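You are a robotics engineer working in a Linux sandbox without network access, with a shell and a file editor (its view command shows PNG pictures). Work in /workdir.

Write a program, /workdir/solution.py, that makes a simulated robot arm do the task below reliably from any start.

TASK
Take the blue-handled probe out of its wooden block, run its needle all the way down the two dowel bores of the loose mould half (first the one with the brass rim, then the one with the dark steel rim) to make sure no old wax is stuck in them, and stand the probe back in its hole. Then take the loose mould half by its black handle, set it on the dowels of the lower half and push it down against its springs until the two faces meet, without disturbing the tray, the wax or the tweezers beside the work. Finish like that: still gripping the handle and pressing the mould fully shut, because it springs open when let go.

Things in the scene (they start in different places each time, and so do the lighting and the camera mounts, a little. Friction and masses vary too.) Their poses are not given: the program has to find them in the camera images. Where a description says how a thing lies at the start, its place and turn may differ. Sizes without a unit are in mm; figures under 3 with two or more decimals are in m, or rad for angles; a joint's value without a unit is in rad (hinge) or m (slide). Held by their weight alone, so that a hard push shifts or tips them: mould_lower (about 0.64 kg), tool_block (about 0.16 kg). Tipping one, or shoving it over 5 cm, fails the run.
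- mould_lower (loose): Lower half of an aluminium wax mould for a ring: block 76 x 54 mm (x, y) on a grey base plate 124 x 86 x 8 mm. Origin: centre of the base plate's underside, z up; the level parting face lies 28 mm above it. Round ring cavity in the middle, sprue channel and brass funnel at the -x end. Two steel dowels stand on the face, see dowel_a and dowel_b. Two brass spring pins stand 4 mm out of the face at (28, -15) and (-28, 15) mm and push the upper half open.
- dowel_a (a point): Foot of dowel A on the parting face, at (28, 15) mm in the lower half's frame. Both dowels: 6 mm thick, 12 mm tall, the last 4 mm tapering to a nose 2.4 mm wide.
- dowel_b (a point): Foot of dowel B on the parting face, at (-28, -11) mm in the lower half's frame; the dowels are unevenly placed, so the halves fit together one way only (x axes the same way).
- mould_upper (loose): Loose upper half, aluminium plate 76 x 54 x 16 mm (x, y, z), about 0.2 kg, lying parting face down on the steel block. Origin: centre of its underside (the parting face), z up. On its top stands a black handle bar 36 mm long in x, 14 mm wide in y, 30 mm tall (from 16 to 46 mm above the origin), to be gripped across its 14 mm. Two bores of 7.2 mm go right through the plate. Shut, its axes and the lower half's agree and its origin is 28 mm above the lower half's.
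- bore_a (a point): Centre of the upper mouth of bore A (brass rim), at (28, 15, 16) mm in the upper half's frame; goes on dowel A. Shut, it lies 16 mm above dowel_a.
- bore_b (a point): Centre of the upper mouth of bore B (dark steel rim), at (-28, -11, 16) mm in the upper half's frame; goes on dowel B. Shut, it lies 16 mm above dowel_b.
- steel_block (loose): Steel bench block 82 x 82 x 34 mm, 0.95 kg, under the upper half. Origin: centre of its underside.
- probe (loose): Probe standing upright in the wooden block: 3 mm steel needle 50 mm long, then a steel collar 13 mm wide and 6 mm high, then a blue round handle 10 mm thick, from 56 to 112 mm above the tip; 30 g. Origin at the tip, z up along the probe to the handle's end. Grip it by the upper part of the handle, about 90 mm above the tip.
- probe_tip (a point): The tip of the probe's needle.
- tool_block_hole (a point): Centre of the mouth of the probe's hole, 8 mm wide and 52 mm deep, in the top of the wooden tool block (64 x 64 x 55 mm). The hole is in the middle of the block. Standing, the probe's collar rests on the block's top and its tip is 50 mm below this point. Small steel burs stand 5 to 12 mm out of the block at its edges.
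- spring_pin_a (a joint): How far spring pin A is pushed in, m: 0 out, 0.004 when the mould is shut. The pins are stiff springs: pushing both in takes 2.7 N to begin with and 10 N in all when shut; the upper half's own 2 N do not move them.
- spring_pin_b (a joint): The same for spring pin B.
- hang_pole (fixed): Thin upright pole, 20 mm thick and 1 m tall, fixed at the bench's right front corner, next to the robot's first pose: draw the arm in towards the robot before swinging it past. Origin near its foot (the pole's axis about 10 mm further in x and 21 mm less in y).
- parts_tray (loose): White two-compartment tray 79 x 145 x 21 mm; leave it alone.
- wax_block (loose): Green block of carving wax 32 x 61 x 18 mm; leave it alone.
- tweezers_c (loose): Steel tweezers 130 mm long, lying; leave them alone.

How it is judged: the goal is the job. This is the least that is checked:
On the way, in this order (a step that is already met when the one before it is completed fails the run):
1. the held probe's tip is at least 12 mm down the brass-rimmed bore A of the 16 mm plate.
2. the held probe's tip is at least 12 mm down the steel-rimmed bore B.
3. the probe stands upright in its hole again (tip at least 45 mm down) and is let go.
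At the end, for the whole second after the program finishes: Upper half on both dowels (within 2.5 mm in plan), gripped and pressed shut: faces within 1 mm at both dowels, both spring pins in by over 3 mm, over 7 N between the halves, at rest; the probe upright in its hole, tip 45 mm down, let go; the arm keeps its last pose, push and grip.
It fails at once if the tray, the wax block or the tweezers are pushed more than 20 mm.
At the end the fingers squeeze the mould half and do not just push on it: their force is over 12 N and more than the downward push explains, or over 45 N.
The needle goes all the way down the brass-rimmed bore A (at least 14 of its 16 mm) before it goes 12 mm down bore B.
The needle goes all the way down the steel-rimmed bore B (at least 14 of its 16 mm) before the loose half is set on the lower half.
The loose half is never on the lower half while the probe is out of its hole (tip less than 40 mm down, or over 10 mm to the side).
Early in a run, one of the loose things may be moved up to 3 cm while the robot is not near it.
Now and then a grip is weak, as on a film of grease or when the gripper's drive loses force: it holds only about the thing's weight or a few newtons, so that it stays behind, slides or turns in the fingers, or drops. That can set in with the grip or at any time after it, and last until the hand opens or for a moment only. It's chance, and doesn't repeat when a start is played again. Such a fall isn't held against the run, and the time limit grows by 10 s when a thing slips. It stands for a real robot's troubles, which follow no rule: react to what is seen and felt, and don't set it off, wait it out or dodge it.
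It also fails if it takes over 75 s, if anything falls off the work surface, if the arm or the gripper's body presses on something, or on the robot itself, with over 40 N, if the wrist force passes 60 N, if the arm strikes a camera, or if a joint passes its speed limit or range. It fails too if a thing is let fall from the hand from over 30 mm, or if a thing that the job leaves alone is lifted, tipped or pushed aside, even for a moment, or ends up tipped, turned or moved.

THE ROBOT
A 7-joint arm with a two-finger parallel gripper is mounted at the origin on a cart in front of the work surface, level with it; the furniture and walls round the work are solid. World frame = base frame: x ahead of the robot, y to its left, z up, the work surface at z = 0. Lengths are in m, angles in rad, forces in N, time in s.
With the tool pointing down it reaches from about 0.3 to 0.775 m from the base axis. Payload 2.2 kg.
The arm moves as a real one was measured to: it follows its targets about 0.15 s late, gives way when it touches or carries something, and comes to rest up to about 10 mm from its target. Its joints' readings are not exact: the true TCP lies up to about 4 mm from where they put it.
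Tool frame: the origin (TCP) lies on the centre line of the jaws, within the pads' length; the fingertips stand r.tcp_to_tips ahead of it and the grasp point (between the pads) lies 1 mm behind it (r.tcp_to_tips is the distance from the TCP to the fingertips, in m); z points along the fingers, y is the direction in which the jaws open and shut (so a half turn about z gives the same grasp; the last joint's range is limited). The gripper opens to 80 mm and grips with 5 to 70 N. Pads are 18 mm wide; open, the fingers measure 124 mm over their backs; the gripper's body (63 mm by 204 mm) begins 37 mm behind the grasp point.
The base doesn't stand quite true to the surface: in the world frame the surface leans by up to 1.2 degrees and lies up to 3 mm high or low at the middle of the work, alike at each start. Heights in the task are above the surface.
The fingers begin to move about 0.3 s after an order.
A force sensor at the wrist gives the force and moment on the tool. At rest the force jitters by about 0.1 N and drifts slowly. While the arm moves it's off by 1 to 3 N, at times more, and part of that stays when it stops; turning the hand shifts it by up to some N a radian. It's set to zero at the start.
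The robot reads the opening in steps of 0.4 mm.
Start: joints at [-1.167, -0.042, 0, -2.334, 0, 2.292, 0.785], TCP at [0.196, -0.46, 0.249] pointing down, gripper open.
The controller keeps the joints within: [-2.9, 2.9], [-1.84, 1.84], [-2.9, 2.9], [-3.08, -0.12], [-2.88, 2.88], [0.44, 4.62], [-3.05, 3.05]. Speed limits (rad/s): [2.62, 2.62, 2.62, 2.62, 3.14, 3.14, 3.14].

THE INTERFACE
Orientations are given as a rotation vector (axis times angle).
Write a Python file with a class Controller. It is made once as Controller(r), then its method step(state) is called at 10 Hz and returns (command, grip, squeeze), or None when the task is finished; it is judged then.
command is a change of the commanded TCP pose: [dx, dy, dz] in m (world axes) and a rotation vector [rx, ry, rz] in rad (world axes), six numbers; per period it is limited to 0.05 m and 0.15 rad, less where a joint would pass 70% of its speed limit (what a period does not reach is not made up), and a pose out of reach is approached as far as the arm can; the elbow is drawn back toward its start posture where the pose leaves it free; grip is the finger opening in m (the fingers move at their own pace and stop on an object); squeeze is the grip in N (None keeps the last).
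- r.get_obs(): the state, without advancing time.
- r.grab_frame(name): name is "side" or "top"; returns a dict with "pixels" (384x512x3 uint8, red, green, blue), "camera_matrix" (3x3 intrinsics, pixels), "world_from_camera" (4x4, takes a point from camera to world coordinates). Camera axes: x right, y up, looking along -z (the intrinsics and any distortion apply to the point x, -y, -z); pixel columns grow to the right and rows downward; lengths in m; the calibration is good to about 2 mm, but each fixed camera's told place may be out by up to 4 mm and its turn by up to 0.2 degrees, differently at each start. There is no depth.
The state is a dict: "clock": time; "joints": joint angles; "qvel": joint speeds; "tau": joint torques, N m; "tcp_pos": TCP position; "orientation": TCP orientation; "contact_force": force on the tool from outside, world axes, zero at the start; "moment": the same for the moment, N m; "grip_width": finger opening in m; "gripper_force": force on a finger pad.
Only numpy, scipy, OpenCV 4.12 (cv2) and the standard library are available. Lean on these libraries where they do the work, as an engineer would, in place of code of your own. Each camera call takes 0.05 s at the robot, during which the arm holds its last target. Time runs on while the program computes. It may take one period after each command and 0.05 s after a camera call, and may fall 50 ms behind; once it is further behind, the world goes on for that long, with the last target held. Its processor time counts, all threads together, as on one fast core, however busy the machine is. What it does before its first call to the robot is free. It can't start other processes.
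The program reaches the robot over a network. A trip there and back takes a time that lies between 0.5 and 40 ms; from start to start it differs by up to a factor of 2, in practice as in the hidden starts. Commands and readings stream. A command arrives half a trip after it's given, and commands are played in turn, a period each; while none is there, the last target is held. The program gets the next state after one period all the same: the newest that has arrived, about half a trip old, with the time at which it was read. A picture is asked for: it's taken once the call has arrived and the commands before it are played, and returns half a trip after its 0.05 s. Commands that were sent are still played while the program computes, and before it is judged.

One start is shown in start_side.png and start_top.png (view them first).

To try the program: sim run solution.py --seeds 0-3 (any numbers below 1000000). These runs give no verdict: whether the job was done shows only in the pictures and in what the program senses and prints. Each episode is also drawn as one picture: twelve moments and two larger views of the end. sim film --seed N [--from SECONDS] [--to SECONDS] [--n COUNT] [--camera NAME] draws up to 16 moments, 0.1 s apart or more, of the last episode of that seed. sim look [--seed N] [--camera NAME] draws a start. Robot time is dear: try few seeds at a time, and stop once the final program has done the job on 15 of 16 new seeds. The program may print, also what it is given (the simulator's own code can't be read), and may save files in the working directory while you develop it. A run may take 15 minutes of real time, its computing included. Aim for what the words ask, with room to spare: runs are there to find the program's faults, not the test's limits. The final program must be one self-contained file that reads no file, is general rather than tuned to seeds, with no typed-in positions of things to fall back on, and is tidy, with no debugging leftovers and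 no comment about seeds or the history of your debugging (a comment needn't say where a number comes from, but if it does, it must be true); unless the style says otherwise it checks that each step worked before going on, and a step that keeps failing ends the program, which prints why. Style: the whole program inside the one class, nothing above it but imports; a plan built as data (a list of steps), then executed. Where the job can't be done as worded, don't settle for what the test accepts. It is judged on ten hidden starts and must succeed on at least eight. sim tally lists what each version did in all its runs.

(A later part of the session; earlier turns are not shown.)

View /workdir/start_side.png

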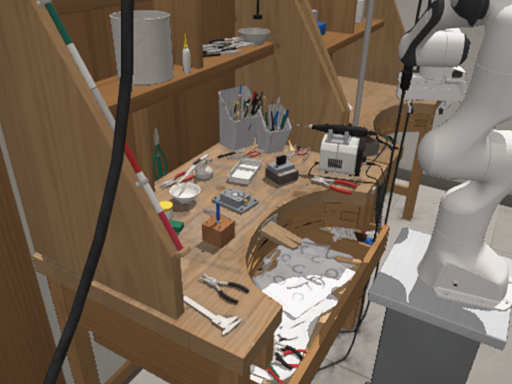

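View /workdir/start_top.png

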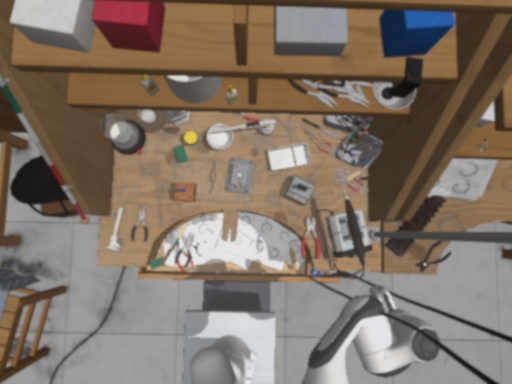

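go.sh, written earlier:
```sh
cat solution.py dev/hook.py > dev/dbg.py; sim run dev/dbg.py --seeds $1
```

```bash
cd /workdir; bash dev/go.sh 6
```

```text
seed 6: ran (51.84 s, 1.45 s of it while the program computed)
  peaks (forces smoothed over 0.04 s; joint_speed as a share of its limit): {'wrist_N': 26.07, 'joint_speed': 0.42}
  printed:
    log 0
           0.3 #0 refresh ('top', 'lower', 0.73) [-0.01  0.01 -0.    0.  ] -> [-0.  0.  0. -0.]
           0.3 #0 refresh ('side', 'lower', 0.62) [-0.03 -1.04 -0.07 -1.27] -> [ 0.02  0.03 -0.03 -0.06]
           0.3 #0 refresh ('top', 'head', 0.67) [ 0.02 -0.04  0.   -0.01] -> [ 0. -0. -0.  0.]
           0.3 #0 refresh ('side', 'head', 0.67) [0.82 0.71 0.84 0.67] -> [0.06 0.01 0.11 0.03]
           0.3 #0 refresh ('top', 'upper', 0.86) [-0.01  0.04  0.01  0.02] -> [-0.  0.  0. -0.]
           0.3 #0 refresh ('side', 'upper', 0.71) [-0.08  0.27 -0.14  0.16] -> [-0.    0.14 -0.05  0.05]
      0.3 s  find the parts: done
      3.9 s  swing to the bench: done
            low fit top cap 0.4 [-0.  0.]
           4.8 #1 see_cap ('top', 'cap', 0.4) [ 0.24 -0.02] -> [0.03 0.  ]
      4.8 s  the lower has moved
           4.8 #1 refresh ('top', 'lower', 0.69) [6.49 0.93 6.62 0.93] -> [0.01 0.   0.01 0.  ]
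           9.2 #1 fuse_seat  [-0.24  0.35 -1.17 -7.12 -3.85] -> [-0.14  0.   -0.   -4.81 -0.14]
     10.4 s  take the probe: done
           13.2 #2 see_cap ('top', 'cap', 0.45) [ 0.53 -0.57] -> [ 0.26 -0.33]
           13.2 #2 see_held ('side', 'probe', 0.65) [-0.43 -1.16 -0.44 -1.21] -> [-0.01 -0.67 -0.06 -0.67]
           17.1 #3 see_held ('side', 'probe', 0.58) [0.54 0.81 0.   0.84] -> [ 0.42  0.58 -0.03  0.58]
           17.1 #3 fuse_seat  [ 2.26 -0.97 -1.81 -8.2  -1.64] -> [ 1.19  0.07 -0.47 -9.41  1.14]
     18.0 s  clear bore A: done
           19.8 #4 see_cap ('top', 'cap', 0.46) [0.35 0.66] -> [0.22 0.47]
           19.8 #4 see_held ('side', 'probe', 0.71) [0.7  1.42 0.62 1.48] -> [0.46 1.17 0.4  1.19]
           22.8 #5 see_held ('side', 'probe', 0.58) [0.14 0.12 0.16 0.13] -> [0.1  0.1  0.12 0.11]
     22.8 s  missed, stopped 16.0 mm above the seat
           22.8 #5 fuse_seat  [ 3.28 -1.22 -0.04 -5.27 -0.31] -> [ 3.28 -1.21 -0.03 -5.43 -0.31]
           25.6 #6 see_held ('side', 'probe', 0.46) [-0.1  -0.32  0.12 -0.34] -> [-0.09 -0.28  0.1  -0.29]
           25.6 #6 fuse_seat  [ 2.53  0.52 -0.44 -5.29  0.6 ] -> [ 1.75  0.65 -0.27 -5.59  2.35]
     26.6 s  clear bore B: done
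            low fit side probe 0.11 [ 0.   -0.   -0.02]
           33.4 #8 see_held ('side', 'probe', 0.58) [ 0.88  0.1  -0.14  0.14] -> [ 0.8   0.08 -0.18  0.09]
           33.4 #8 fuse_seat  [ 1.45  0.9   0.27 -5.98 -6.6 ] -> [ 1.08  0.66  0.19 -5.33 -5.77]
     34.7 s  stand the probe back: done
            low fit top cap 0.39 [-0. -0.]
           36.9 #9 see_cap ('top', 'cap', 0.39) [-0.68 -0.7 ] -> [-0.51 -0.5 ]
           36.9 #9 refresh ('top', 'upper', 0.86) [ 0.15  0.69 -0.11  0.91] -> [ 0.06  0.13 -0.05  0.22]
           36.9 #9 refresh ('side', 'upper', 0.72) [0.09 0.27 0.08 0.31] -> [0.04 0.17 0.03 0.19]
           41.2 #9 fuse_grasp_of_half  [ 0.43 -1.15 -5.53] -> [ 0.   -0.   -0.02]
     41.7 s  take the loose half: done
           45.5 #10 see_cap ('top', 'cap', 0.6) [0.11 0.72] -> [0.05 0.49]
           45.5 #10 see_held ('side', 'upper', 0.52) [0.46 1.06 0.58 0.82] -> [-0.03  0.62  0.11  0.4 ]
            low fit side upper 0.29 [ 0.   -0.    0.03]
           48.0 #11 fuse_seat  [ 1.02  0.04 -0.6  -0.43  2.28] -> [ 0.58  0.08 -0.41  1.    3.02]
     48.0 s  set it on the dowels: done
     50.5 s  press the mould shut: done
    surface [-1.04 14.02 -3.62] joints [ 1.11 -1.39  2.58 -0.15  0.31 -0.38  0.06] held [  -0.64    0.05    0.9     0.17   -5.53 3141.39]
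seed 6 drawn, picture: /workdir/pics/film_17_6.png
1 run
```

View /workdir/pics/film_17_6.png

```bash
cd /workdir; cat > dev/tr.py <<'E'
import pickle,sys,numpy as np
from scipy.spatial.transform import Rotation as Rot
np.set_printoptions(precision=1,suppress=True,linewidth=220,floatmode='fixed')
log,ev=pickle.load(open(f'data/run{sys.argv[1]}.pkl','rb'))
a=list(map(float,sys.argv[2:]))
for l in log:
    s=l['st']
    if any(a[i]<=s['clock']<=a[i+1] for i in range(0,len(a),2)):
        F=np.r_[s['contact_force'],s['moment']]-(l['rest'] if l['rest'] is not None else 0)
        print('%.1f'%s['clock'],l['hand'][:3,3]*1e3,'e',l['err']*1e3,Rot.from_matrix(l['aim'][:3,:3]@l['hand'][:3,:3].T).as_rotvec()*1e3,'trim',l['trim']*1e3,'F',F[:3],(F[3:]*100).round().astype(int),'%.1f %.0f'%(s['grip_width']*1e3,s['gripper_force']),'T'*l['touch'])
E
python3 dev/tr.py 0 7 10.4 12.5 26.6 45.5 51
```

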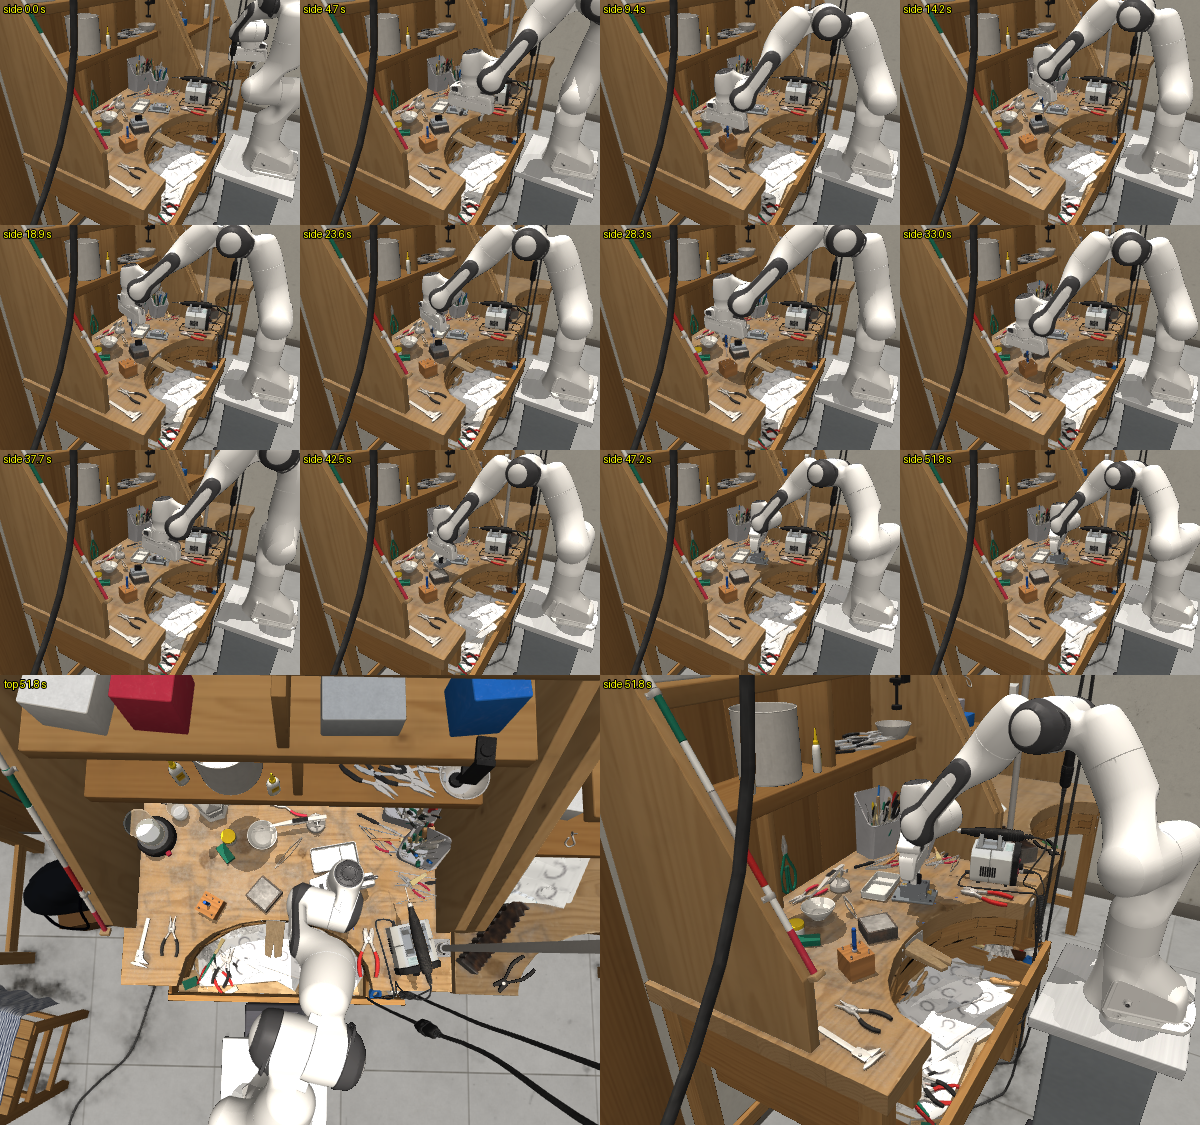

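```text
7.1 [546.7 204.3  95.9] e [2.6 0.6 0.4] [-1.2 -5.6  2.6] trim [0.0 0.9 0.5] F [-2.1 -1.8 -0.2] [-11  10  -9] 80.1 0 
7.2 [547.3 204.5  94.2] e [2.0 0.5 2.1] [-1.0 -4.6  2.5] trim [0.3 1.0 0.6] F [-1.6 -2.1 -0.1] [-10  10  -9] 80.1 0 
7.3 [548.1 204.2  94.5] e [1.2 0.7 1.8] [-1.1 -3.1  3.2] trim [0.5 1.1 0.7] F [-1.5 -2.1  0.5] [-11  10  -9] 80.1 0 
7.4 [549.4 204.0  95.5] e [-0.2  0.9  0.8] [-1.6 -0.7  4.2] trim [0.5 1.2 0.7] F [-1.8 -1.7  0.2] [-12  13  -9] 80.1 0 
7.5 [550.9 204.0  96.8] e [-1.7  0.9 -0.5] [-1.3  0.2  4.9] trim [0.2 1.3 0.7] F [-1.2 -2.3 -0.1] [-11   9 -10] 80.1 0 
7.6 [551.5 204.0  97.4] e [-2.2  1.0 -1.1] [-0.9 -0.1  5.2] trim [-0.1  1.5  0.7] F [-2.1 -2.5  0.3] [-11  13 -10] 80.1 0 
7.7 [550.8 203.9  96.8] e [-1.6  1.0 -0.5] [-0.5 -1.2  5.7] trim [-0.3  1.6  0.6] F [-1.2 -1.8  0.4] [-12  10 -10] 80.1 0 
7.8 [549.2 204.0  94.8] e [0.1 0.9 1.5] [-2.7  1.8  6.4] trim [-0.3  1.8  0.7] F [-1.6 -2.3  0.2] [-11  12  -9] 80.1 0 
7.9 [548.0 204.0  93.2] e [1.3 0.9 3.1] [-4.1  4.8  6.9] trim [-0.1  1.9  0.8] F [-2.3 -1.9  0.3] [-11  13  -9] 80.1 0 
8.0 [548.3 204.2  93.5] e [1.0 0.8 2.8] [-3.9  5.9  7.8] trim [0.1 2.0 0.9] F [-1.9 -2.0 -0.5] [-9  9 -9] 80.1 0 
8.1 [549.8 204.3  96.0] e [-0.6  0.6  0.3] [ 0.7 -1.4  9.0] trim [-0.0  2.1  0.9] F [-1.5 -2.8 -0.0] [-11  10  -9] 80.1 0 
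8.2 [551.3 204.9  98.1] e [-2.0  0.1 -1.8] [ 2.8 -5.0 10.5] trim [-0.3  2.1  0.8] F [-1.5 -2.1  0.8] [-10   7 -10] 80.1 0 
8.3 [550.8 205.1  97.8] e [-1.5 -0.1 -1.5] [ 3.1 -6.3 11.5] trim [-0.6  2.1  0.8] F [-1.6 -2.3  0.1] [-11  11 -10] 80.1 0 
8.4 [549.1 205.1  95.2] e [ 0.2 -0.2  1.1] [-1.0  0.9 12.4] trim [-0.5  2.1  0.8] F [-2.0 -2.2 -0.3] [-10  11  -9] 77.1 0 
8.5 [547.5 204.7  93.2] e [1.7 0.2 3.1] [-2.7  4.7 13.0] trim [-0.3  2.1  0.9] F [-1.7 -2.1 -0.2] [-12  14 -10] 68.4 0 
8.6 [547.8 204.5  93.5] e [1.5 0.4 2.8] [-2.7  6.1 13.9] trim [-0.1  2.2  1.0] F [-1.9 -2.3  0.3] [-10   9  -9] 58.6 0 
8.7 [549.2 204.4  95.7] e [0.1 0.5 0.6] [ 1.3 -0.3 14.6] trim [-0.0  2.3  1.0] F [-1.9 -2.4  1.0] [-11  12  -9] 48.4 0 
8.8 [550.8 204.9  98.0] e [-1.5  0.1 -1.7] [ 3.5 -4.5 15.0] trim [-0.3  2.3  1.0] F [-1.1 -1.9  0.5] [-10   8 -10] 38.6 0 
8.9 [551.0 205.2  98.4] e [-1.7 -0.2 -2.1] [ 3.5 -5.5 14.8] trim [-0.5  2.2  0.9] F [-1.9 -1.9  0.0] [-10   8 -10] 28.4 0 
9.0 [549.7 205.3  97.3] e [-0.5 -0.3 -1.0] [ 2.6 -6.8 14.0] trim [-0.6  2.2  0.8] F [-1.1 -1.9  0.6] [-10  12  -9] 18.5 0 
9.1 [548.5 205.2  94.9] e [ 0.7 -0.2  1.4] [-2.2  1.1 13.5] trim [-0.5  2.1  0.9] F [-3.1 -2.9 11.2] [-23  42  -9] 9.1 60 
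9.2 [548.4 204.9  95.2] e [ 0.2 -0.3  4.1] [-3.9  7.1 13.0] trim [-0.5  2.1  0.9] F [-1.7 -2.1  1.5] [-5 13 -9] 8.7 65 
9.3 [548.5 204.9  95.3] e [ 0.1 -0.2  9.9] [-2.6  7.9 11.8] trim [-0.5  2.1  1.0] F [-1.6 -2.4 -0.6] [ -9   8 -10] 8.7 65 
9.4 [549.2 204.8  97.2] e [ 0.2  0.4 16.9] [ 3.3 -0.8 10.9] trim [-0.5  2.1  1.0] F [-1.2 -2.5 -1.0] [-12  13  -9] 8.7 65 
9.5 [551.3 205.4 100.5] e [-1.7 -0.2 25.5] [ 3.8 -4.2 12.0] trim [-0.5  2.1  1.0] F [-1.4 -1.7 -0.8] [-10   8 -10] 8.7 65 
9.6 [552.5 205.7 105.4] e [-2.8 -0.8 32.5] [-0.1 -5.1 10.9] trim [-0.5  2.1  1.0] F [-1.1 -2.1 -0.9] [-12  10  -9] 8.7 65 
9.7 [552.4 205.8 113.9] e [-2.8 -1.3 35.8] [-5.0 -4.0  8.2] trim [-0.5  2.1  1.0] F [-2.0 -2.8 -1.5] [-17  19 -10] 8.7 65 
9.8 [552.3 205.6 126.4] e [-2.8 -1.2 35.2] [-5.7 -2.6  7.2] trim [-0.5  2.1  1.0] F [-1.3 -2.1  0.5] [-17  22 -10] 8.7 65 
9.9 [552.1 205.3 140.3] e [-2.8 -0.7 33.1] [-4.1 -0.7  6.4] trim [-0.5  2.1  1.0] F [-2.1 -1.1 -0.4] [-14  18  -9] 8.7 65 
10.0 [551.6 205.6 153.6] e [-2.5 -0.9 28.8] [-2.8  1.7  4.8] trim [-0.5  2.1  1.0] F [-2.3 -2.1 -0.8] [ -9  10 -10] 8.7 65 
10.1 [550.9 205.6 165.5] e [-2.0 -0.7 22.8] [-1.1  3.4  3.7] trim [-0.5  2.1  1.0] F [-2.2 -1.6  0.8] [ -9  11 -10] 8.7 65 
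10.2 [550.1 204.7 176.3] e [-1.2  0.3 15.0] [0.3 3.8 4.4] trim [-0.5  2.1  1.0] F [-2.0 -2.2 -0.3] [-11  12  -9] 8.7 65 
10.3 [549.9 204.0 185.3] e [-0.8  1.1  6.0] [1.8 1.6 6.1] trim [-0.5  2.1  1.0] F [-1.5 -2.7  0.1] [-12  14  -9] 8.7 65 
10.4 [550.9 204.2 191.6] e [-1.5  1.0  3.2] [ 2.6 -1.8  7.5] trim [-0.5  2.1  1.0] F [-2.2 -2.3 -0.6] [-10  10  -9] 8.7 65 
12.6 [583.6   9.6 182.3] e [ 0.7 -2.6 -1.6] [ -4.4 -10.1  -7.8] trim [0.5 1.3 0.8] F [-1.5 -2.1  0.3] [-7 17 -8] 8.7 65 
12.7 [583.1   9.0 179.6] e [ 0.4 -1.9  1.0] [-3.4 -1.5 -7.1] trim [0.5 1.0 0.9] F [-3.0 -1.7 -0.5] [-9 12 -9] 8.7 65 
12.8 [582.5   8.4 177.5] e [ 0.6 -1.3  3.1] [-2.7  3.7 -6.9] trim [0.6 0.8 1.0] F [-2.6 -1.8 -0.4] [-9 15 -8] 8.7 65 
12.9 [582.5   8.2 177.6] e [ 0.4 -1.1  3.1] [-2.8  5.1 -7.0] trim [0.7 0.6 1.1] F [-2.2 -1.4 -0.4] [-8 13 -8] 8.7 65 
13.0 [584.5   7.8 182.8] e [-0.5 -1.0 -3.8] [-5.4 -6.1 -7.0] trim [0.6 0.5 1.0] F [-2.2 -1.9 -0.8] [-9 11 -8] 8.7 65 
13.4 [584.0   7.6 182.9] e [ 0.4 -0.9 -7.1] [-5.8 -9.3 -7.0] trim [0.6 0.4 0.9] F [-2.0 -1.7 -0.4] [-9 11 -8] 8.7 65 
13.5 [583.6   7.7 182.4] e [  1.1  -1.0 -11.6] [-5.5 -9.8 -7.0] trim [0.7 0.2 0.8] F [-1.8 -1.5 -0.2] [-8 14 -9] 8.7 65 
13.6 [582.5   7.5 178.8] e [  1.9  -0.9 -14.5] [-4.2 -1.8 -6.7] trim [0.7 0.2 0.8] F [-1.7 -1.2 -0.6] [-9 11 -8] 8.7 65 
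13.7 [580.7   7.4 174.2] e [  3.7  -0.9 -16.4] [-3.2  1.3 -6.8] trim [0.7 0.2 0.8] F [-2.1 -1.8 -0.4] [-8 15 -8] 8.7 65 
13.8 [580.3   7.2 169.5] e [  4.2  -0.8 -16.6] [-2.7  2.8 -6.7] trim [0.7 0.2 0.8] F [-2.0 -1.6  0.6] [-9 15 -8] 8.7 65 
13.9 [580.6   6.9 163.7] e [  4.2  -0.5 -14.1] [-2.4  1.5 -6.1] trim [0.7 0.2 0.8] F [-1.7 -2.1  0.6] [-8 15 -9] 8.7 65 
14.0 [581.6   6.5 157.3] e [ 3.5 -0.2 -9.2] [-2.2 -2.0 -5.5] trim [0.7 0.2 0.8] F [-1.8 -1.7 -1.1] [-8 13 -9] 8.7 65 
14.1 [583.0   6.1 151.6] e [ 2.3  0.3 -3.5] [-2.1 -3.5 -4.7] trim [1.0 0.3 0.7] F [-1.8 -1.7 -0.6] [-9 11 -8] 8.7 65 
14.2 [583.9   6.0 147.7] e [1.4 0.4 0.3] [-2.1 -4.1 -4.5] trim [1.2 0.3 0.7] F [-1.6 -1.2  0.1] [-10  12  -8] 8.7 65 
14.3 [584.5   6.4 146.2] e [ 0.8 -0.1  1.8] [-2.2 -3.8 -5.2] trim [1.4 0.3 0.8] F [-2.0 -1.6 -0.2] [-8 12 -8] 8.7 65 
14.4 [585.1   6.8 146.4] e [ 0.1 -0.5  1.6] [-2.5 -2.0 -5.8] trim [1.4 0.3 0.9] F [-2.1 -1.9 -0.1] [-7 13 -8] 8.7 65 
14.5 [585.4   6.7 146.5] e [-0.4 -0.4  1.5] [-2.9 -0.3 -5.7] trim [1.3 0.2 1.0] F [-2.0 -1.1 -0.2] [-8 13 -8] 8.7 65 
14.6 [585.5   6.5 146.8] e [-0.5 -0.2  1.3] [-3.3  0.1 -5.4] trim [1.2 0.2 1.0] F [-2.0 -1.7  0.1] [-9 14 -9] 8.7 65 
14.7 [585.7   6.4 147.3] e [-0.7 -0.2  0.7] [-3.8  1.0 -5.4] trim [1.1 0.1 1.1] F [-2.1 -2.0 -0.3] [-9 13 -8] 8.7 65 
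14.8 [585.8   6.4 147.8] e [-1.0 -0.3  0.2] [-4.0  1.9 -5.9] trim [1.0 0.1 1.1] F [-1.9 -1.6 -0.0] [-9 13 -8] 8.7 65 
14.9 [585.9   6.6 148.0] e [-1.1 -0.4 -0.0] [-3.7  2.2 -7.0] trim [0.8 0.0 1.1] F [-1.8 -1.7 -0.0] [-9 13 -8] 8.7 65 
15.0 [585.9   6.8 148.0] e [-1.1 -0.5 -0.0] [-3.0  2.2 -7.5] trim [ 0.7 -0.0  1.1] F [-2.2 -1.6 -0.1] [-9 13 -8] 8.7 65 
15.1 [585.9   6.8 148.0] e [-1.1 -0.5 -1.8] [-2.3  2.1 -7.4] trim [ 0.5 -0.1  1.1] F [ 0.1 -0.1 -0.1] [0 0 0] 8.7 65 
15.2 [585.9   6.6 148.0] e [-1.0 -0.3 -3.6] [-2.1  2.1 -7.3] trim [ 0.4 -0.2  1.1] F [0.4 0.4 0.2] [0 0 0] 8.7 65 
15.3 [585.4   6.3 147.6] e [-0.5  0.0 -5.0] [-2.4  1.1 -6.9] trim [ 0.3 -0.2  1.0] F [ 0.8  0.3 -0.1] [ 0 -5  0] 8.7 65 
15.4 [583.9   6.0 145.7] e [ 1.1  0.3 -4.9] [-2.5  0.7 -6.5] trim [ 0.4 -0.1  0.9] F [-0.1  0.1 -0.0] [ 0 -1  0] 8.7 65 
15.5 [582.5   6.0 143.6] e [ 2.3  0.4 -4.6] [-2.4  2.5 -6.8] trim [ 0.7 -0.1  0.9] F [-0.7 -0.0 -0.2] [-1  2  0] 8.7 65 
15.6 [582.2   6.3 142.2] e [ 2.7  0.1 -5.0] [-2.1  2.0 -7.7] trim [ 1.0 -0.0  0.8] F [-0.5  0.1 -0.1] [0 4 0] 8.7 65 
15.7 [583.0   6.7 141.0] e [ 1.9 -0.3 -5.5] [-1.7  1.1 -8.3] trim [ 1.3 -0.1  0.7] F [0.3 0.5 0.1] [1 0 0] 8.7 65 
15.8 [583.8   6.8 139.0] e [ 1.3 -0.4 -5.4] [-1.5 -0.8 -8.4] trim [ 1.5 -0.1  0.6] F [ 0.1 -0.0 -0.4] [ 2 -2  0] 8.7 65 
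15.9 [584.2   6.5 136.8] e [ 1.0 -0.1 -4.9] [-1.5 -2.4 -8.0] trim [ 1.6 -0.2  0.6] F [ 0.2 -0.2 -0.4] [ 1 -1  0] 8.7 65 
16.0 [584.5   6.1 134.6] e [ 0.8  0.3 -4.6] [-1.6 -3.0 -7.3] trim [ 1.8 -0.1  0.5] F [-0.1 -0.1 -0.1] [ 1 -1 -1] 8.7 65 
16.1 [584.8   5.9 132.7] e [ 0.5  0.5 -4.5] [-1.9 -2.5 -6.7] trim [ 1.8 -0.1  0.5] F [-0.1 -0.1  0.1] [0 0 0] 8.7 65 
16.2 [585.1   6.0 131.0] e [-0.1  0.4 -4.6] [-1.7 -0.6 -7.0] trim [1.8 0.0 0.4] F [-0.4  0.2 -0.0] [-1 -2 -1] 8.7 65 
16.3 [584.8   6.3 129.1] e [ 0.0  0.2 -4.5] [-0.7  1.3 -7.3] trim [1.8 0.0 0.4] F [ 0.7 -0.1 -0.4] [ 0 -1  0] 8.7 65 
16.4 [584.3   6.6 127.3] e [ 0.5 -0.0 -4.4] [ 0.2  2.3 -7.3] trim [1.9 0.0 0.3] F [-0.0  0.1 -0.2] [ 1  1 -1] 8.7 65 
16.5 [584.1   6.6 125.6] e [ 0.8 -0.1 -4.6] [ 0.3  1.9 -7.1] trim [2.0 0.0 0.3] F [ 0.3  0.2 -0.0] [ 1 -1  0] 8.7 65 
16.6 [583.9   6.2 123.9] e [ 1.1  0.3 -4.7] [-0.5 -0.2 -6.1] trim [2.2 0.1 0.2] F [0.4 0.3 0.2] [1 1 0] 8.7 65 
16.7 [584.5   5.4 122.2] e [ 0.6  1.0 -4.8] [-1.7 -1.6 -4.3] trim [2.3 0.2 0.2] F [ 0.4 -0.4 -0.1] [ 0 -1  1] 8.7 65 
16.8 [585.5   5.1 121.5] e [-0.4  1.2 -5.4] [-2.5 -1.2 -3.6] trim [2.2 0.4 0.1] F [-0.4 -0.4  2.9] [-1 17  0] 8.7 65 
16.9 [585.8   5.6 121.4] e [-0.8  0.7 -1.0] [-2.6 -0.4 -4.3] trim [2.2 0.4 0.1] F [-0.7 -0.0  4.2] [-11  26   0] 8.7 65 T
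17.0 [586.1   6.3 120.8] e [-1.5  0.3  2.0] [ 1.7  5.0 -5.1] trim [2.2 0.4 0.1] F [-1.4 -0.4  7.5] [-9 41  0] 8.7 65 T
17.2 [586.1   6.3 121.1] e [-1.6  0.5  6.6] [ 2.7  5.9 -4.4] trim [2.2 0.4 0.1] F [-1.2 -0.1  4.8] [-5 40  0] 8.7 65 T
17.3 [586.2   6.2 121.5] e [-1.8  0.6 13.4] [ 2.7  6.6 -4.1] trim [2.2 0.4 0.1] F [-0.7  0.5  1.8] [ 2 16  1] 8.7 65 T
17.4 [586.3   5.3 123.0] e [-1.4  1.4 21.6] [ 1.8  1.1 -2.4] trim [2.2 0.4 0.1] F [-1.1  0.6 -0.3] [7 9 0] 8.7 65 T
17.5 [587.5   4.5 126.8] e [-2.3  2.1 27.5] [ 0.5 -1.9 -0.6] trim [2.2 0.4 0.1] F [-0.1 -0.0 -1.4] [4 6 0] 8.7 65 T
17.6 [588.5   4.8 133.7] e [-3.4  1.7 30.2] [-0.5 -1.2 -0.9] trim [2.2 0.4 0.1] F [ 1.0 -0.1 -1.5] [0 6 0] 8.7 65 T
17.7 [588.8   6.1 143.8] e [-3.9  0.3 27.3] [-2.0  1.8 -2.8] trim [2.2 0.4 0.1] F [-0.5  0.4 -1.4] [ 2 -1  1] 8.7 65 T
17.8 [588.6   7.1 155.3] e [-3.9 -0.7 20.7] [-2.1  3.8 -4.1] trim [2.2 0.4 0.1] F [1.0 0.5 0.4] [3 0 0] 8.7 65 T
17.9 [587.9   7.2 165.8] e [-3.3 -0.7 12.6] [-1.3  4.4 -3.7] trim [2.2 0.4 0.1] F [ 0.8 -0.2  0.3] [-1  0  0] 8.7 65 T
18.0 [587.2   7.2 173.6] e [-2.5 -0.8  5.2] [-1.1  4.2 -3.1] trim [2.2 0.4 0.1] F [-0.0 -0.2  0.6] [2 2 0] 8.7 65 T
18.1 [586.5   7.3 177.9] e [0.1 3.9 1.3] [-1.5  3.8 -3.1] trim [2.2 0.4 0.1] F [0.2 0.4 1.0] [2 1 0] 8.7 65 T
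18.2 [586.2   7.3 179.3] e [ 4.4 13.4  0.2] [-1.7  3.6 -3.1] trim [2.2 0.4 0.1] F [ 0.3 -0.5  0.0] [ 1  1 -1] 8.7 65 T
18.3 [585.8   7.8 179.4] e [10.8 27.0  0.6] [-2.2  1.9 -3.6] trim [2.2 0.4 0.1] F [-0.4 -0.9 -0.9] [-7  5  0] 8.7 65 T
18.4 [587.6  12.6 181.3] e [15.2 36.3 -1.3] [-4.2 -1.8 -4.7] trim [2.2 0.4 0.1] F [-1.2 -1.2  0.0] [-8  4 -1] 8.7 65 T
18.5 [592.2  23.3 182.6] e [14.7 34.9 -2.7] [-6.7 -3.2 -6.2] trim [2.2 0.4 0.1] F [ 0.1 -0.0 -0.3] [-10   1   0] 8.7 65 T
18.6 [597.8  38.6 182.6] e [11.1 24.2 -2.6] [-8.3 -4.4 -8.2] trim [2.2 0.4 0.1] F [ 0.8  0.9 -0.8] [-2 -1  0] 8.7 65 T
18.7 [603.2  53.8 181.7] e [ 5.9  9.0 -1.7] [-8.2 -6.3 -9.9] trim [2.2 0.4 0.1] F [0.8 0.4 0.3] [ 8 -4  0] 8.7 65 T
18.8 [607.5  63.7 180.6] e [ 1.7 -0.8 -0.7] [ -6.6  -8.3 -10.1] trim [2.2 0.4 0.1] F [ 0.6  1.4 -0.1] [ 8 -4  0] 8.7 65 T
18.9 [610.2  66.8 179.5] e [-1.0 -3.6  0.5] [-4.1 -7.9 -7.6] trim [2.2 0.4 0.1] F [0.3 0.8 0.1] [ 9 -9  0] 8.7 65 T
19.0 [610.7  65.7 178.2] e [-1.8 -2.2  1.7] [-0.4 -4.3 -3.3] trim [2.2 0.4 0.1] F [-0.4  0.2  0.1] [-1  0 -1] 8.7 65 T
19.1 [610.6  65.0 176.5] e [-2.4 -1.4  3.5] [ 0.6  2.3 -1.1] trim [2.2 0.4 0.1] F [-0.3  0.6 -0.2] [ 0 -1  0] 8.7 65 T
19.2 [610.0  64.5 176.0] e [-2.1 -0.9  4.0] [ 0.5  6.0 -0.4] trim [2.2 0.4 0.1] F [-0.5  0.1 -0.3] [2 1 0] 8.7 65 T
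19.3 [610.0  63.4 177.2] e [-2.2  0.2  2.7] [0.3 8.1 1.4] trim [2.2 0.4 0.1] F [-0.2  0.3 -0.4] [ 2 -4  1] 8.7 65 T
19.4 [609.3  61.7 178.7] e [-1.2  2.0  1.3] [0.8 4.1 4.0] trim [2.2 0.4 0.1] F [-0.2 -0.2 -0.0] [-1  3  0] 8.7 65 T
19.5 [609.6  61.2 180.3] e [-1.1  2.4 -0.3] [ 1.2 -0.7  4.7] trim [2.2 0.4 0.1] F [ 0.4 -0.1 -0.2] [ 1 -1  0] 8.7 65 T
19.6 [610.2  61.3 181.9] e [-1.4  2.4 -1.9] [ 1.4 -3.3  4.6] trim [2.2 0.4 0.1] F [0.6 0.1 0.5] [ 2 -3  0] 8.7 65 T
19.7 [608.9  61.4 177.5] e [-1.0  2.2  0.8] [0.7 6.2 4.1] trim [2.2 0.4 0.1] F [0.1 0.6 0.7] [ 2  3 -1] 8.7 65 T
20.1 [609.2  61.4 177.4] e [-1.7  2.2 -2.4] [0.3 9.5 4.0] trim [2.2 0.4 0.1] F [ 0.2  0.3 -0.1] [1 0 0] 8.7 65 T
20.2 [609.3  61.5 177.6] e [-1.9  2.3 -7.5] [0.2 9.1 4.0] trim [2.2 0.4 0.1] F [ 0.3  0.3 -0.2] [ 1 -5  1] 8.7 65 T
20.3 [609.1  61.4 178.8] e [ -0.9   2.5 -15.4] [ 1.1 -2.0  4.0] trim [2.2 0.4 0.1] F [-0.3  0.3  0.4] [2 1 0] 8.7 65 T
20.4 [609.5  61.5 176.8] e [ -1.1   2.5 -19.9] [ 1.3 -6.5  3.9] trim [2.2 0.4 0.1] F [-0.9 -0.0 -0.3] [-3  9  1] 8.7 65 T
20.5 [609.3  61.5 169.8] e [ -1.2   2.6 -17.9] [ 0.9 -4.6  4.1] trim [2.2 0.4 0.1] F [1.3 1.1 0.6] [ 2 -6 -1] 8.7 65 T
20.6 [607.4  61.4 160.5] e [  0.3   2.7 -11.9] [ 0.5 -1.4  4.1] trim [2.2 0.4 0.1] F [ 0.1 -0.1  1.4] [-1  0 -1] 8.7 65 T
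20.7 [606.1  61.5 153.2] e [ 1.4  2.5 -6.2] [0.2 0.6 3.8] trim [2.2 0.4 0.1] F [-0.2  0.6 -1.2] [1 1 0] 8.7 65 T
20.8 [606.0  61.9 148.8] e [ 1.3  2.1 -1.8] [-0.1  2.7  3.2] trim [2.2 0.4 0.1] F [-0.4 -0.1  0.4] [1 0 0] 8.7 65 T
20.9 [606.1  62.2 146.4] e [1.2 1.8 0.6] [-0.1  2.6  2.9] trim [2.2 0.4 0.1] F [-0.7  0.1 -0.2] [1 7 0] 8.7 65 T
21.0 [608.0  62.4 146.0] e [-0.8  1.6  0.9] [-0.3  3.4  2.8] trim [2.2 0.4 0.1] F [0.2 0.6 0.3] [ 0 -6  0] 8.7 65 T
21.1 [609.5  62.6 147.0] e [-1.5  1.5 -0.0] [ 0.4 -4.9  2.8] trim [2.2 0.4 0.1] F [-0.2 -0.3  0.0] [ 1 -3  0] 8.7 65 T
21.2 [610.3  62.7 148.0] e [-2.0  1.4 -1.0] [ 0.7 -7.9  2.7] trim [2.2 0.4 0.1] F [-0.1  0.2  0.1] [ 1 -3  0] 8.7 65 T
21.3 [610.1  62.6 147.7] e [-1.8  1.4 -0.7] [ 0.7 -7.9  2.7] trim [2.2 0.4 0.1] F [ 0.2  0.9 -0.1] [1 2 0] 8.7 65 T
21.4 [609.5  62.6 145.4] e [-2.1  1.4  1.6] [-0.2  1.7  2.9] trim [2.2 0.4 0.1] F [ 0.3  0.4 -0.1] [ 0 -1  1] 8.7 65 T
21.5 [608.4  62.5 143.5] e [-1.4  1.5  3.5] [-0.6  5.9  2.9] trim [2.2 0.4 0.1] F [0.2 0.6 0.1] [1 2 0] 8.7 65 T
21.6 [608.4  62.5 143.8] e [-1.5  1.5  3.1] [-0.7  7.1  2.9] trim [2.2 0.4 0.1] F [-0.1 -0.3 -0.2] [-1  0  0] 8.7 65 T
21.7 [608.2  62.5 145.5] e [-0.9  1.5  1.5] [-0.3  2.9  2.8] trim [2.2 0.4 0.1] F [-0.7  0.2 -0.0] [0 3 1] 8.7 65 T
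21.8 [609.4  62.6 148.2] e [-1.6  1.5 -3.1] [ 0.2 -2.5  2.8] trim [2.2 0.4 0.1] F [0.3 0.1 0.8] [ 1 -3 -1] 8.7 65 T
21.9 [610.0  62.6 149.4] e [-2.1  1.4 -6.1] [ 0.4 -4.2  2.7] trim [2.2 0.4 0.1] F [0.4 0.4 0.0] [ 2 -3  0] 8.7 65 T
22.0 [609.1  62.5 148.5] e [-1.1  1.5 -6.9] [ 0.6 -5.8  2.7] trim [2.2 0.4 0.1] F [0.3 1.1 0.0] [2 1 0] 8.7 65 T
22.1 [607.5  62.4 145.0] e [ 0.0  1.6 -5.2] [0.0 0.2 2.8] trim [2.2 0.4 0.1] F [ 0.2 -0.1 -0.5] [0 0 0] 8.7 65 T
22.2 [606.0  62.2 141.6] e [ 1.4  1.8 -3.6] [-0.2  2.5  2.9] trim [2.2 0.4 0.1] F [-0.3 -0.3 -0.6] [1 1 0] 8.7 65 T
22.3 [605.9  62.2 139.8] e [ 1.4  1.7 -3.6] [-0.3  3.4  2.9] trim [2.2 0.4 0.1] F [ 0.5  0.1 -0.2] [ 1 -3  0] 8.7 65 T
22.4 [606.3  62.3 138.7] e [ 1.1  1.7 -4.3] [-0.3  2.6  2.9] trim [2.2 0.4 0.1] F [-0.7 -0.3 -0.5] [0 4 0] 8.7 65 T
22.5 [608.6  62.5 138.0] e [-1.4  1.4 -5.4] [-0.5  4.1  2.9] trim [2.2 0.4 0.1] F [-0.4  0.7  1.8] [ 0 16  0] 8.7 65 T
22.6 [610.3  62.7 138.0] e [-3.3  1.2 -1.0] [-0.7  5.6  2.9] trim [2.2 0.4 0.1] F [-0.4  0.2  4.1] [-2 25 -1] 8.7 65 T
22.7 [610.3  62.7 138.0] e [-3.2  1.3  5.0] [-0.7  5.6  2.9] trim [ 1.9  0.6 -0.0] F [-0.7  0.1  4.9] [-3 18 -1] 8.7 65 
22.9 [610.1  62.6 138.6] e [-3.0  1.3  4.4] [-0.2  4.5  2.9] trim [ 1.6  0.8 -0.1] F [ 0.3 -0.2  0.9] [-6  0  0] 8.7 65 
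22.9 [609.9  62.6 139.0] e [-2.7  1.3  4.1] [-0.1  3.6  2.9] trim [ 1.3  1.0 -0.0] F [ 0.1  0.4 -1.0] [ 1 -1 -1] 8.7 65 
23.1 [609.5  62.7 140.7] e [-2.2  1.2  2.3] [0.1 2.0 2.7] trim [1.0 1.2 0.1] F [-0.1  0.1  0.0] [ 1 -1  0] 8.7 65 
23.1 [609.3  62.7 142.6] e [-1.9  1.2  0.5] [0.2 1.5 2.6] trim [0.7 1.3 0.1] F [-0.2 -0.0 -0.7] [ 1 -1 -1] 8.7 65 
23.2 [609.1  62.8 143.1] e [-1.7  1.2 -0.1] [0.2 0.9 2.5] trim [0.5 1.5 0.1] F [ 0.4  0.1 -0.2] [ 1 -1  0] 8.7 65 
23.4 [608.5  62.8 142.6] e [-0.9  1.1  0.4] [ 0.4 -0.4  2.2] trim [0.3 1.7 0.1] F [ 0.1  0.1 -0.3] [ 1 -3  0] 8.7 65 
23.4 [607.2  62.9 141.7] e [0.6 1.1 1.4] [ 0.6 -3.0  1.9] trim [0.4 1.9 0.2] F [ 0.1  0.1 -0.4] [ 1 -2  0] 8.7 65 
23.6 [606.3  63.0 141.2] e [1.5 0.9 1.9] [ 0.7 -3.0  1.5] trim [0.6 2.0 0.3] F [ 0.3 -0.0  0.0] [ 1 -1 -1] 8.7 65 
23.6 [606.1  63.1 141.3] e [1.6 0.9 1.7] [ 0.7 -2.5  1.4] trim [0.9 2.1 0.4] F [ 0.3  0.0 -0.4] [ 1  0 -1] 8.7 65 
23.8 [606.4  63.2 141.7] e [1.2 0.8 1.3] [ 0.5 -1.5  1.4] trim [1.1 2.2 0.4] F [-0.2 -0.2 -0.9] [1 3 0] 8.7 65 
23.9 [608.1  63.3 143.5] e [-0.7  0.6 -0.5] [0.3 0.8 1.4] trim [1.0 2.3 0.4] F [ 0.2  0.3 -0.0] [ 2 -4  1] 8.7 65 
23.9 [608.7  63.4 144.9] e [-1.1  0.6 -3.7] [ 0.5 -1.6  1.3] trim [0.8 2.4 0.3] F [0.3 0.2 0.1] [ 0 -1 -1] 8.7 65 
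24.1 [608.6  63.4 144.9] e [-0.9  0.6 -5.5] [ 0.6 -2.5  1.3] trim [0.7 2.5 0.2] F [ 0.7 -0.1  0.2] [ 0 -3  0] 8.7 65 
24.1 [607.0  63.3 143.0] e [ 0.8  0.7 -5.4] [ 0.8 -3.8  1.2] trim [0.8 2.6 0.1] F [ 0.3 -0.1  0.4] [0 0 0] 8.7 65 
24.2 [605.6  63.3 140.0] e [ 1.8  0.7 -4.2] [0.3 0.9 1.1] trim [1.1 2.7 0.1] F [ 0.1 -0.2 -0.3] [-1  0 -1] 8.7 65 
24.4 [604.7  63.4 137.8] e [ 2.5  0.6 -3.8] [0.1 3.2 0.9] trim [1.4 2.8 0.1] F [ 0.3  0.2 -0.0] [0 1 1] 8.7 65 
24.4 [604.6  63.4 136.4] e [ 2.6  0.5 -4.2] [0.1 3.0 0.8] trim [1.7 2.9 0.1] F [-0.6 -0.1 -0.4] [-1  6 -1] 8.7 65 
24.6 [606.5  63.6 135.5] e [ 0.6  0.3 -5.1] [-0.1  3.7  0.8] trim [1.8 2.9 0.0] F [0.0 0.1 0.4] [ 0 -4  0] 8.7 65 
24.6 [608.6  63.8 134.4] e [-1.1  0.1 -5.7] [0.1 0.3 0.8] trim [ 1.6  3.0 -0.1] F [0.1 0.6 0.4] [0 6 0] 8.7 65 
24.8 [609.0  63.9 131.9] e [-1.3  0.1 -5.0] [ 0.3 -2.5  0.8] trim [ 1.4  3.0 -0.2] F [0.1 0.0 0.3] [ 1 -4  0] 8.7 65 
24.9 [608.7  63.9 129.0] e [-1.0  0.1 -4.0] [ 0.3 -2.5  0.9] trim [ 1.3  3.0 -0.2] F [ 0.5  0.3 -0.3] [ 0 -5 -1] 8.7 65 
24.9 [607.3  63.8 126.2] e [ 0.1  0.2 -2.9] [-0.1  1.3  0.9] trim [ 1.3  3.0 -0.2] F [ 0.6 -0.1 -0.2] [-1  0  0] 8.7 65 
25.1 [605.9  63.7 124.2] e [ 1.2  0.2 -2.7] [-0.2  3.2  0.8] trim [ 1.5  3.0 -0.1] F [ 0.2  0.3 -0.3] [0 1 0] 8.7 65 
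25.1 [605.5  63.8 123.3] e [ 1.6  0.2 -3.7] [-0.2  3.2  0.7] trim [ 1.7  3.1 -0.1] F [0.3 0.2 0.2] [-1  3  0] 8.7 65 
25.2 [606.7  63.9 122.7] e [ 0.5  0.0 -4.9] [-0.3  3.4  0.7] trim [ 1.8  3.1 -0.2] F [ 0.1 -0.1  0.8] [-1  0  0] 8.7 65 
25.4 [608.6  64.1 122.5] e [-1.0 -0.1 -6.5] [ 0.0 -0.7  0.7] trim [ 1.6  3.0 -0.3] F [-0.0 -0.1  2.2] [-1 10  0] 8.7 65 
25.4 [609.6  64.2 122.0] e [-2.1 -0.3 -1.0] [-0.1 -0.3  0.7] trim [ 1.6  3.0 -0.3] F [-0.5  0.3  5.9] [ 0 27  0] 8.7 65 T
25.6 [609.4  64.4 121.4] e [-2.4 -0.5  2.0] [-0.7  5.2  0.5] trim [ 1.6  3.0 -0.3] F [-0.9 -0.2  8.3] [ 1 41  1] 8.7 65 T
25.8 [608.2  64.3 122.0] e [-1.4 -0.5  6.3] [-0.9  7.7  0.5] trim [ 1.6  3.0 -0.3] F [-0.1  0.1  3.1] [-8  8  0] 8.7 65 T
25.9 [607.9  64.3 122.5] e [-1.2 -0.4 13.1] [-1.0  8.8  0.5] trim [ 1.6  3.0 -0.3] F [ 0.1 -0.1  0.7] [-4  0  0] 8.7 65 T
25.9 [607.6  64.2 123.4] e [-0.4 -0.4 21.8] [-0.4  3.2  0.4] trim [ 1.6  3.0 -0.3] F [-0.2  0.1 -0.9] [-2  5  0] 8.7 65 T
26.1 [610.0  64.5 127.8] e [-2.3 -0.6 27.1] [ 0.1 -2.5  0.3] trim [ 1.6  3.0 -0.3] F [-0.3  0.0 -0.1] [-4  7  0] 8.7 65 T
26.1 [612.4  64.7 134.8] e [-4.4 -0.8 29.7] [ 0.3 -5.0  0.1] trim [ 1.6  3.0 -0.3] F [ 0.1 -0.9 -0.8] [-2  5  0] 8.7 65 T
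26.2 [613.3  64.8 144.1] e [-5.5 -0.8 27.6] [ 0.3 -3.4  0.0] trim [ 1.6  3.0 -0.3] F [ 1.7 -0.5 -0.2] [ 0 -1  1] 8.7 65 T
26.4 [612.9  64.7 155.1] e [-5.5 -0.8 21.5] [ 0.2  0.7 -0.1] trim [ 1.6  3.0 -0.3] F [ 0.2  0.1 -2.3] [ 1 -1  0] 8.7 65 T
26.4 [611.8  64.6 165.8] e [-4.6 -0.6 13.2] [ 0.3  2.4 -0.4] trim [ 1.6  3.0 -0.3] F [ 0.2 -0.2 -0.5] [0 0 0] 8.7 65 T
26.6 [610.7  64.5 174.0] e [-3.5 -0.5  8.2] [ 0.4  2.8 -0.5] trim [ 1.6  3.0 -0.3] F [-0.3 -0.2  0.7] [1 1 0] 8.7 65 T
45.6 [ 603.0 -180.2   80.0] e [-2.7 -0.8 -4.3] [ 1.5  1.8 13.9] trim [ 1.7 -0.3  1.2] F [ 2.1  0.7 -1.7] [ -1 -10   4] 13.6 65 
45.7 [ 602.4 -180.4   79.7] e [-2.1 -0.6 -3.9] [ 1.3  1.2 14.5] trim [ 1.4 -0.4  1.1] F [ 2.8  1.6 -0.7] [  0 -18   3] 13.6 65 
45.8 [ 599.3 -180.9   76.7] e [ 1.1 -0.1 -0.9] [ 0.7 -2.7 15.4] trim [ 1.6 -0.4  1.1] F [ 1.4  0.3 -1.1] [-1 -7  5] 13.6 65 
45.9 [ 597.6 -181.5   74.9] e [2.8 0.5 0.9] [ 0.6 -3.6 15.7] trim [ 1.9 -0.3  1.1] F [ 2.1  0.4 -1.8] [-3 -8  4] 13.6 65 
46.0 [ 597.7 -181.7   74.8] e [2.7 0.6 1.0] [ 0.3 -3.2 15.8] trim [ 2.2 -0.2  1.2] F [ 1.5  0.5 -1.6] [ 0 -4  4] 13.6 65 
46.1 [ 599.8 -182.1   76.0] e [ 0.5  1.1 -0.2] [ 1.2  0.3 15.9] trim [ 2.3 -0.0  1.1] F [ 2.1  1.0 -2.1] [ -1 -11   4] 13.6 65 
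46.2 [ 601.5 -182.4   77.4] e [-1.2  1.4 -1.6] [ 2.0 -0.3 15.7] trim [2.1 0.2 1.1] F [ 2.8  0.3 -1.4] [ -2 -13   5] 13.6 65 
46.3 [ 602.2 -182.2   78.0] e [-1.8  1.2 -2.2] [ 2.2 -1.8 15.5] trim [1.8 0.3 1.0] F [ 2.5  0.4 -1.5] [ -3 -15   4] 13.6 65 
46.4 [ 601.8 -181.6   77.5] e [-1.4  0.6 -1.7] [ 2.2 -3.2 15.5] trim [1.6 0.4 0.9] F [ 2.2  0.3 -1.4] [ -3 -16   3] 13.6 65 
46.5 [ 600.4 -180.7   75.5] e [-0.0 -0.3  0.3] [ 1.6 -2.4 15.6] trim [1.6 0.4 0.9] F [ 2.1  0.0 -2.0] [  0 -11   4] 13.6 65 
46.6 [ 599.4 -180.3   74.0] e [ 1.0 -0.7  0.0] [ 1.4 -1.2 15.8] trim [1.8 0.3 1.0] F [-0.2  0.1 -0.3] [1 3 0] 13.6 65 
46.7 [ 599.3 -180.4   73.7] e [ 1.0 -0.6 -1.5] [ 1.5 -0.1 16.0] trim [1.9 0.2 1.1] F [ 0.0  0.1 -0.1] [0 0 0] 13.6 65 
46.8 [ 599.5 -180.7   73.8] e [ 0.8 -0.3 -3.4] [ 1.4  0.2 16.1] trim [2.1 0.1 1.1] F [-0.2  0.4 -0.3] [3 6 1] 13.6 65 
46.9 [ 600.9 -181.7   74.7] e [-0.6  0.8 -6.1] [ 2.3  0.7 16.1] trim [2.0 0.3 1.0] F [ 0.5 -0.5 -0.1] [-1  1  0] 13.6 65 
47.0 [ 601.5 -182.0   73.7] e [-1.2  1.0 -6.9] [ 2.0  0.4 16.0] trim [1.8 0.4 0.9] F [ 0.5 -0.2  0.4] [-2 -3  0] 13.6 65 
47.1 [ 600.4 -181.5   70.7] e [ 0.1  0.4 -5.7] [ 0.6 -4.2 15.8] trim [1.8 0.5 0.8] F [ 0.5 -0.2 -0.1] [-1 -1  0] 13.6 65 
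47.2 [ 599.6 -181.0   68.0] e [ 0.9 -0.0 -4.8] [ 0.0 -6.3 15.6] trim [1.9 0.5 0.7] F [ 0.1  0.1 -0.1] [-1 -1  1] 13.6 65 
47.3 [ 599.7 -180.8   66.8] e [ 0.7 -0.2 -5.4] [ 1.5 -1.6 14.9] trim [2.0 0.4 0.6] F [ 1.2 -0.3  0.9] [ -8 -23   2] 13.6 65 
47.4 [ 599.9 -180.8   66.2] e [ 0.5 -0.2 -6.6] [ 2.3 -0.3 14.7] trim [2.1 0.4 0.5] F [ 1.3 -0.0  1.4] [ -9 -30   3] 13.6 65 
47.5 [ 600.2 -180.9   65.4] e [ 0.1 -0.0 -7.6] [ 2.6  0.3 14.4] trim [2.1 0.4 0.4] F [1.2 0.5 1.5] [ -8 -28   3] 13.6 65 
47.6 [ 601.0 -181.2   63.6] e [-0.7  0.2 -7.6] [ 2.2 -0.5 14.6] trim [2.0 0.4 0.3] F [1.4 0.0 0.8] [  3 -28   4] 13.6 65 
47.7 [ 601.3 -181.0   60.7] e [-0.9 -0.0 -6.5] [ 1.0 -2.9 13.9] trim [1.9 0.4 0.2] F [ 2.0 -0.0  0.4] [ -6 -31   6] 13.6 65 
47.8 [ 601.4 -181.0   58.9] e [-0.9 -0.0 -1.0] [ 0.8 -3.8 13.5] trim [1.9 0.4 0.2] F [-0.1  0.7  4.8] [12  6  6] 13.6 65 T
47.9 [ 601.3 -181.0   58.1] e [-0.9 -0.0 -0.5] [ 2.2  0.1 13.5] trim [1.9 0.4 0.2] F [-0.2  0.6  5.7] [ 4 13  6] 13.6 65 T
48.1 [ 601.2 -180.9   58.8] e [-0.9 -0.0 -0.5] [ 3.0  2.2 13.5] trim [1.9 0.4 0.2] F [-0.4  1.0  4.4] [ 2 11  7] 13.6 65 T
48.2 [ 601.1 -180.9   59.1] e [-0.8 -0.0 -0.5] [ 3.3  2.4 13.7] trim [1.9 0.4 0.2] F [ 2.0 -0.0  4.6] [ -5 -40   5] 13.6 65 T
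48.3 [ 601.0 -180.9   59.0] e [-0.7 -0.1 -0.5] [ 3.2  2.1 13.6] trim [1.9 0.4 0.2] F [ 2.3 -0.3  4.8] [ -9 -54   6] 13.6 65 T
48.4 [ 600.9 -180.9   58.6] e [-0.6 -0.1 -0.5] [ 2.9  0.5 13.3] trim [1.9 0.4 0.2] F [ 3.2 -0.1  5.9] [-12 -73   5] 13.6 65 T
48.5 [ 601.0 -180.9   57.0] e [-0.5 -0.1 -0.5] [ 1.7 -3.4 13.0] trim [1.9 0.4 0.2] F [ 2.2 -0.1  8.9] [-10 -60   6] 13.6 65 T
48.6 [ 600.9 -180.9   55.6] e [-0.4 -0.2 -0.5] [ 0.8 -4.9 13.0] trim [1.9 0.4 0.2] F [-2.1  1.8 18.9] [20 29  7] 13.6 65 T
48.7 [ 600.8 -180.8   55.4] e [-0.3 -0.3 -0.5] [ 0.6 -4.5 13.0] trim [1.9 0.4 0.2] F [-2.3  1.6 24.1] [12 36  8] 13.6 65 T
48.8 [ 600.7 -180.7   55.3] e [-0.4 -0.3 -0.5] [ 1.8  0.8 13.0] trim [1.9 0.4 0.2] F [-1.8  1.3 26.4] [ 5 46  7] 13.6 65 T
48.9 [ 600.7 -180.7   55.3] e [-0.5 -0.3 -0.5] [ 2.7  3.4 13.0] trim [1.9 0.4 0.2] F [-1.9  1.1 27.2] [11 52  6] 13.6 65 T
49.0 [ 600.8 -180.7   55.3] e [-0.5 -0.2 -0.5] [ 2.7  3.5 13.2] trim [1.9 0.4 0.2] F [-3.8  1.9 27.8] [25 93  8] 13.6 65 T
49.1 [ 600.8 -180.8   55.4] e [-0.4 -0.2 -0.5] [ 1.7 -0.6 13.0] trim [1.9 0.4 0.2] F [-1.4  1.6 22.4] [ 9 17  6] 13.6 65 T
49.2 [ 600.9 -180.8   55.6] e [-0.2 -0.2 -0.5] [ -0.3 -11.0  12.9] trim [1.9 0.4 0.2] F [-2.8  1.5 23.2] [21 36  7] 13.6 65 T
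49.3 [ 600.8 -180.8   55.5] e [-0.1 -0.3 -0.5] [ -1.1 -13.0  12.9] trim [1.9 0.4 0.2] F [-3.1  1.3 25.5] [16 32  7] 13.6 65 T
49.4 [ 600.8 -180.7   55.4] e [-0.2 -0.3 -0.5] [ 0.2 -7.4 12.9] trim [1.9 0.4 0.2] F [-3.0  1.9 26.9] [12 51  7] 13.6 65 T
49.5 [ 600.7 -180.7   55.3] e [-0.4 -0.3 -0.5] [ 2.4  2.0 12.9] trim [1.9 0.4 0.2] F [-1.2  1.2 26.3] [ 8 31  6] 13.6 65 T
49.6 [ 600.7 -180.7   55.3] e [-0.5 -0.2 -0.5] [ 3.0  4.9 13.0] trim [1.9 0.4 0.2] F [-1.3  1.0 26.2] [10 43  6] 13.6 65 T
49.7 [ 600.8 -180.7   55.4] e [-0.6 -0.2 -0.5] [ 2.6  4.4 13.1] trim [1.9 0.4 0.2] F [ 0.6  0.9 21.4] [ 6 -7  6] 13.6 65 T
49.8 [ 600.8 -180.8   55.5] e [-0.3 -0.3 -0.5] [ 0.4 -6.6 12.9] trim [1.9 0.4 0.2] F [-3.0  1.8 23.4] [17 37  6] 13.6 65 T
49.9 [ 600.9 -180.9   55.6] e [-0.1 -0.2 -0.5] [ -1.4 -14.4  12.9] trim [1.9 0.4 0.2] F [-3.6  2.0 23.3] [23 37  8] 13.6 65 T
50.0 [ 600.9 -180.8   55.5] e [-0.1 -0.3 -0.5] [ -1.8 -14.4  12.8] trim [1.9 0.4 0.2] F [-5.4  2.2 28.5] [33 87  7] 13.6 65 T
50.1 [ 600.7 -180.7   55.3] e [-0.3 -0.3 -0.5] [ 0.9 -2.6 12.8] trim [1.9 0.4 0.2] F [-2.0  1.5 26.0] [ 3 29  6] 13.6 65 T
50.2 [ 600.7 -180.7   55.3] e [-0.5 -0.3 -0.5] [ 2.6  4.4 12.8] trim [1.9 0.4 0.2] F [-1.0  1.3 26.0] [ 7 35  6] 13.6 65 T
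50.3 [ 600.7 -180.7   55.3] e [-0.5 -0.3 -0.5] [ 2.8  5.2 12.9] trim [1.9 0.4 0.2] F [-1.1  1.3 26.8] [12 48  6] 13.6 65 T
50.4 [ 600.8 -180.7   55.4] e [-0.6 -0.2 -0.5] [ 2.5  4.1 13.0] trim [1.9 0.4 0.2] F [ 0.6  1.4 20.9] [ 8 -9  6] 13.6 65 T
50.5 [ 600.8 -180.8   55.5] e [-0.2 -0.2 -0.6] [-0.2 -9.0 12.9] trim [1.9 0.4 0.2] F [-2.9  2.0 23.4] [23 46  7] 13.6 65 T
```

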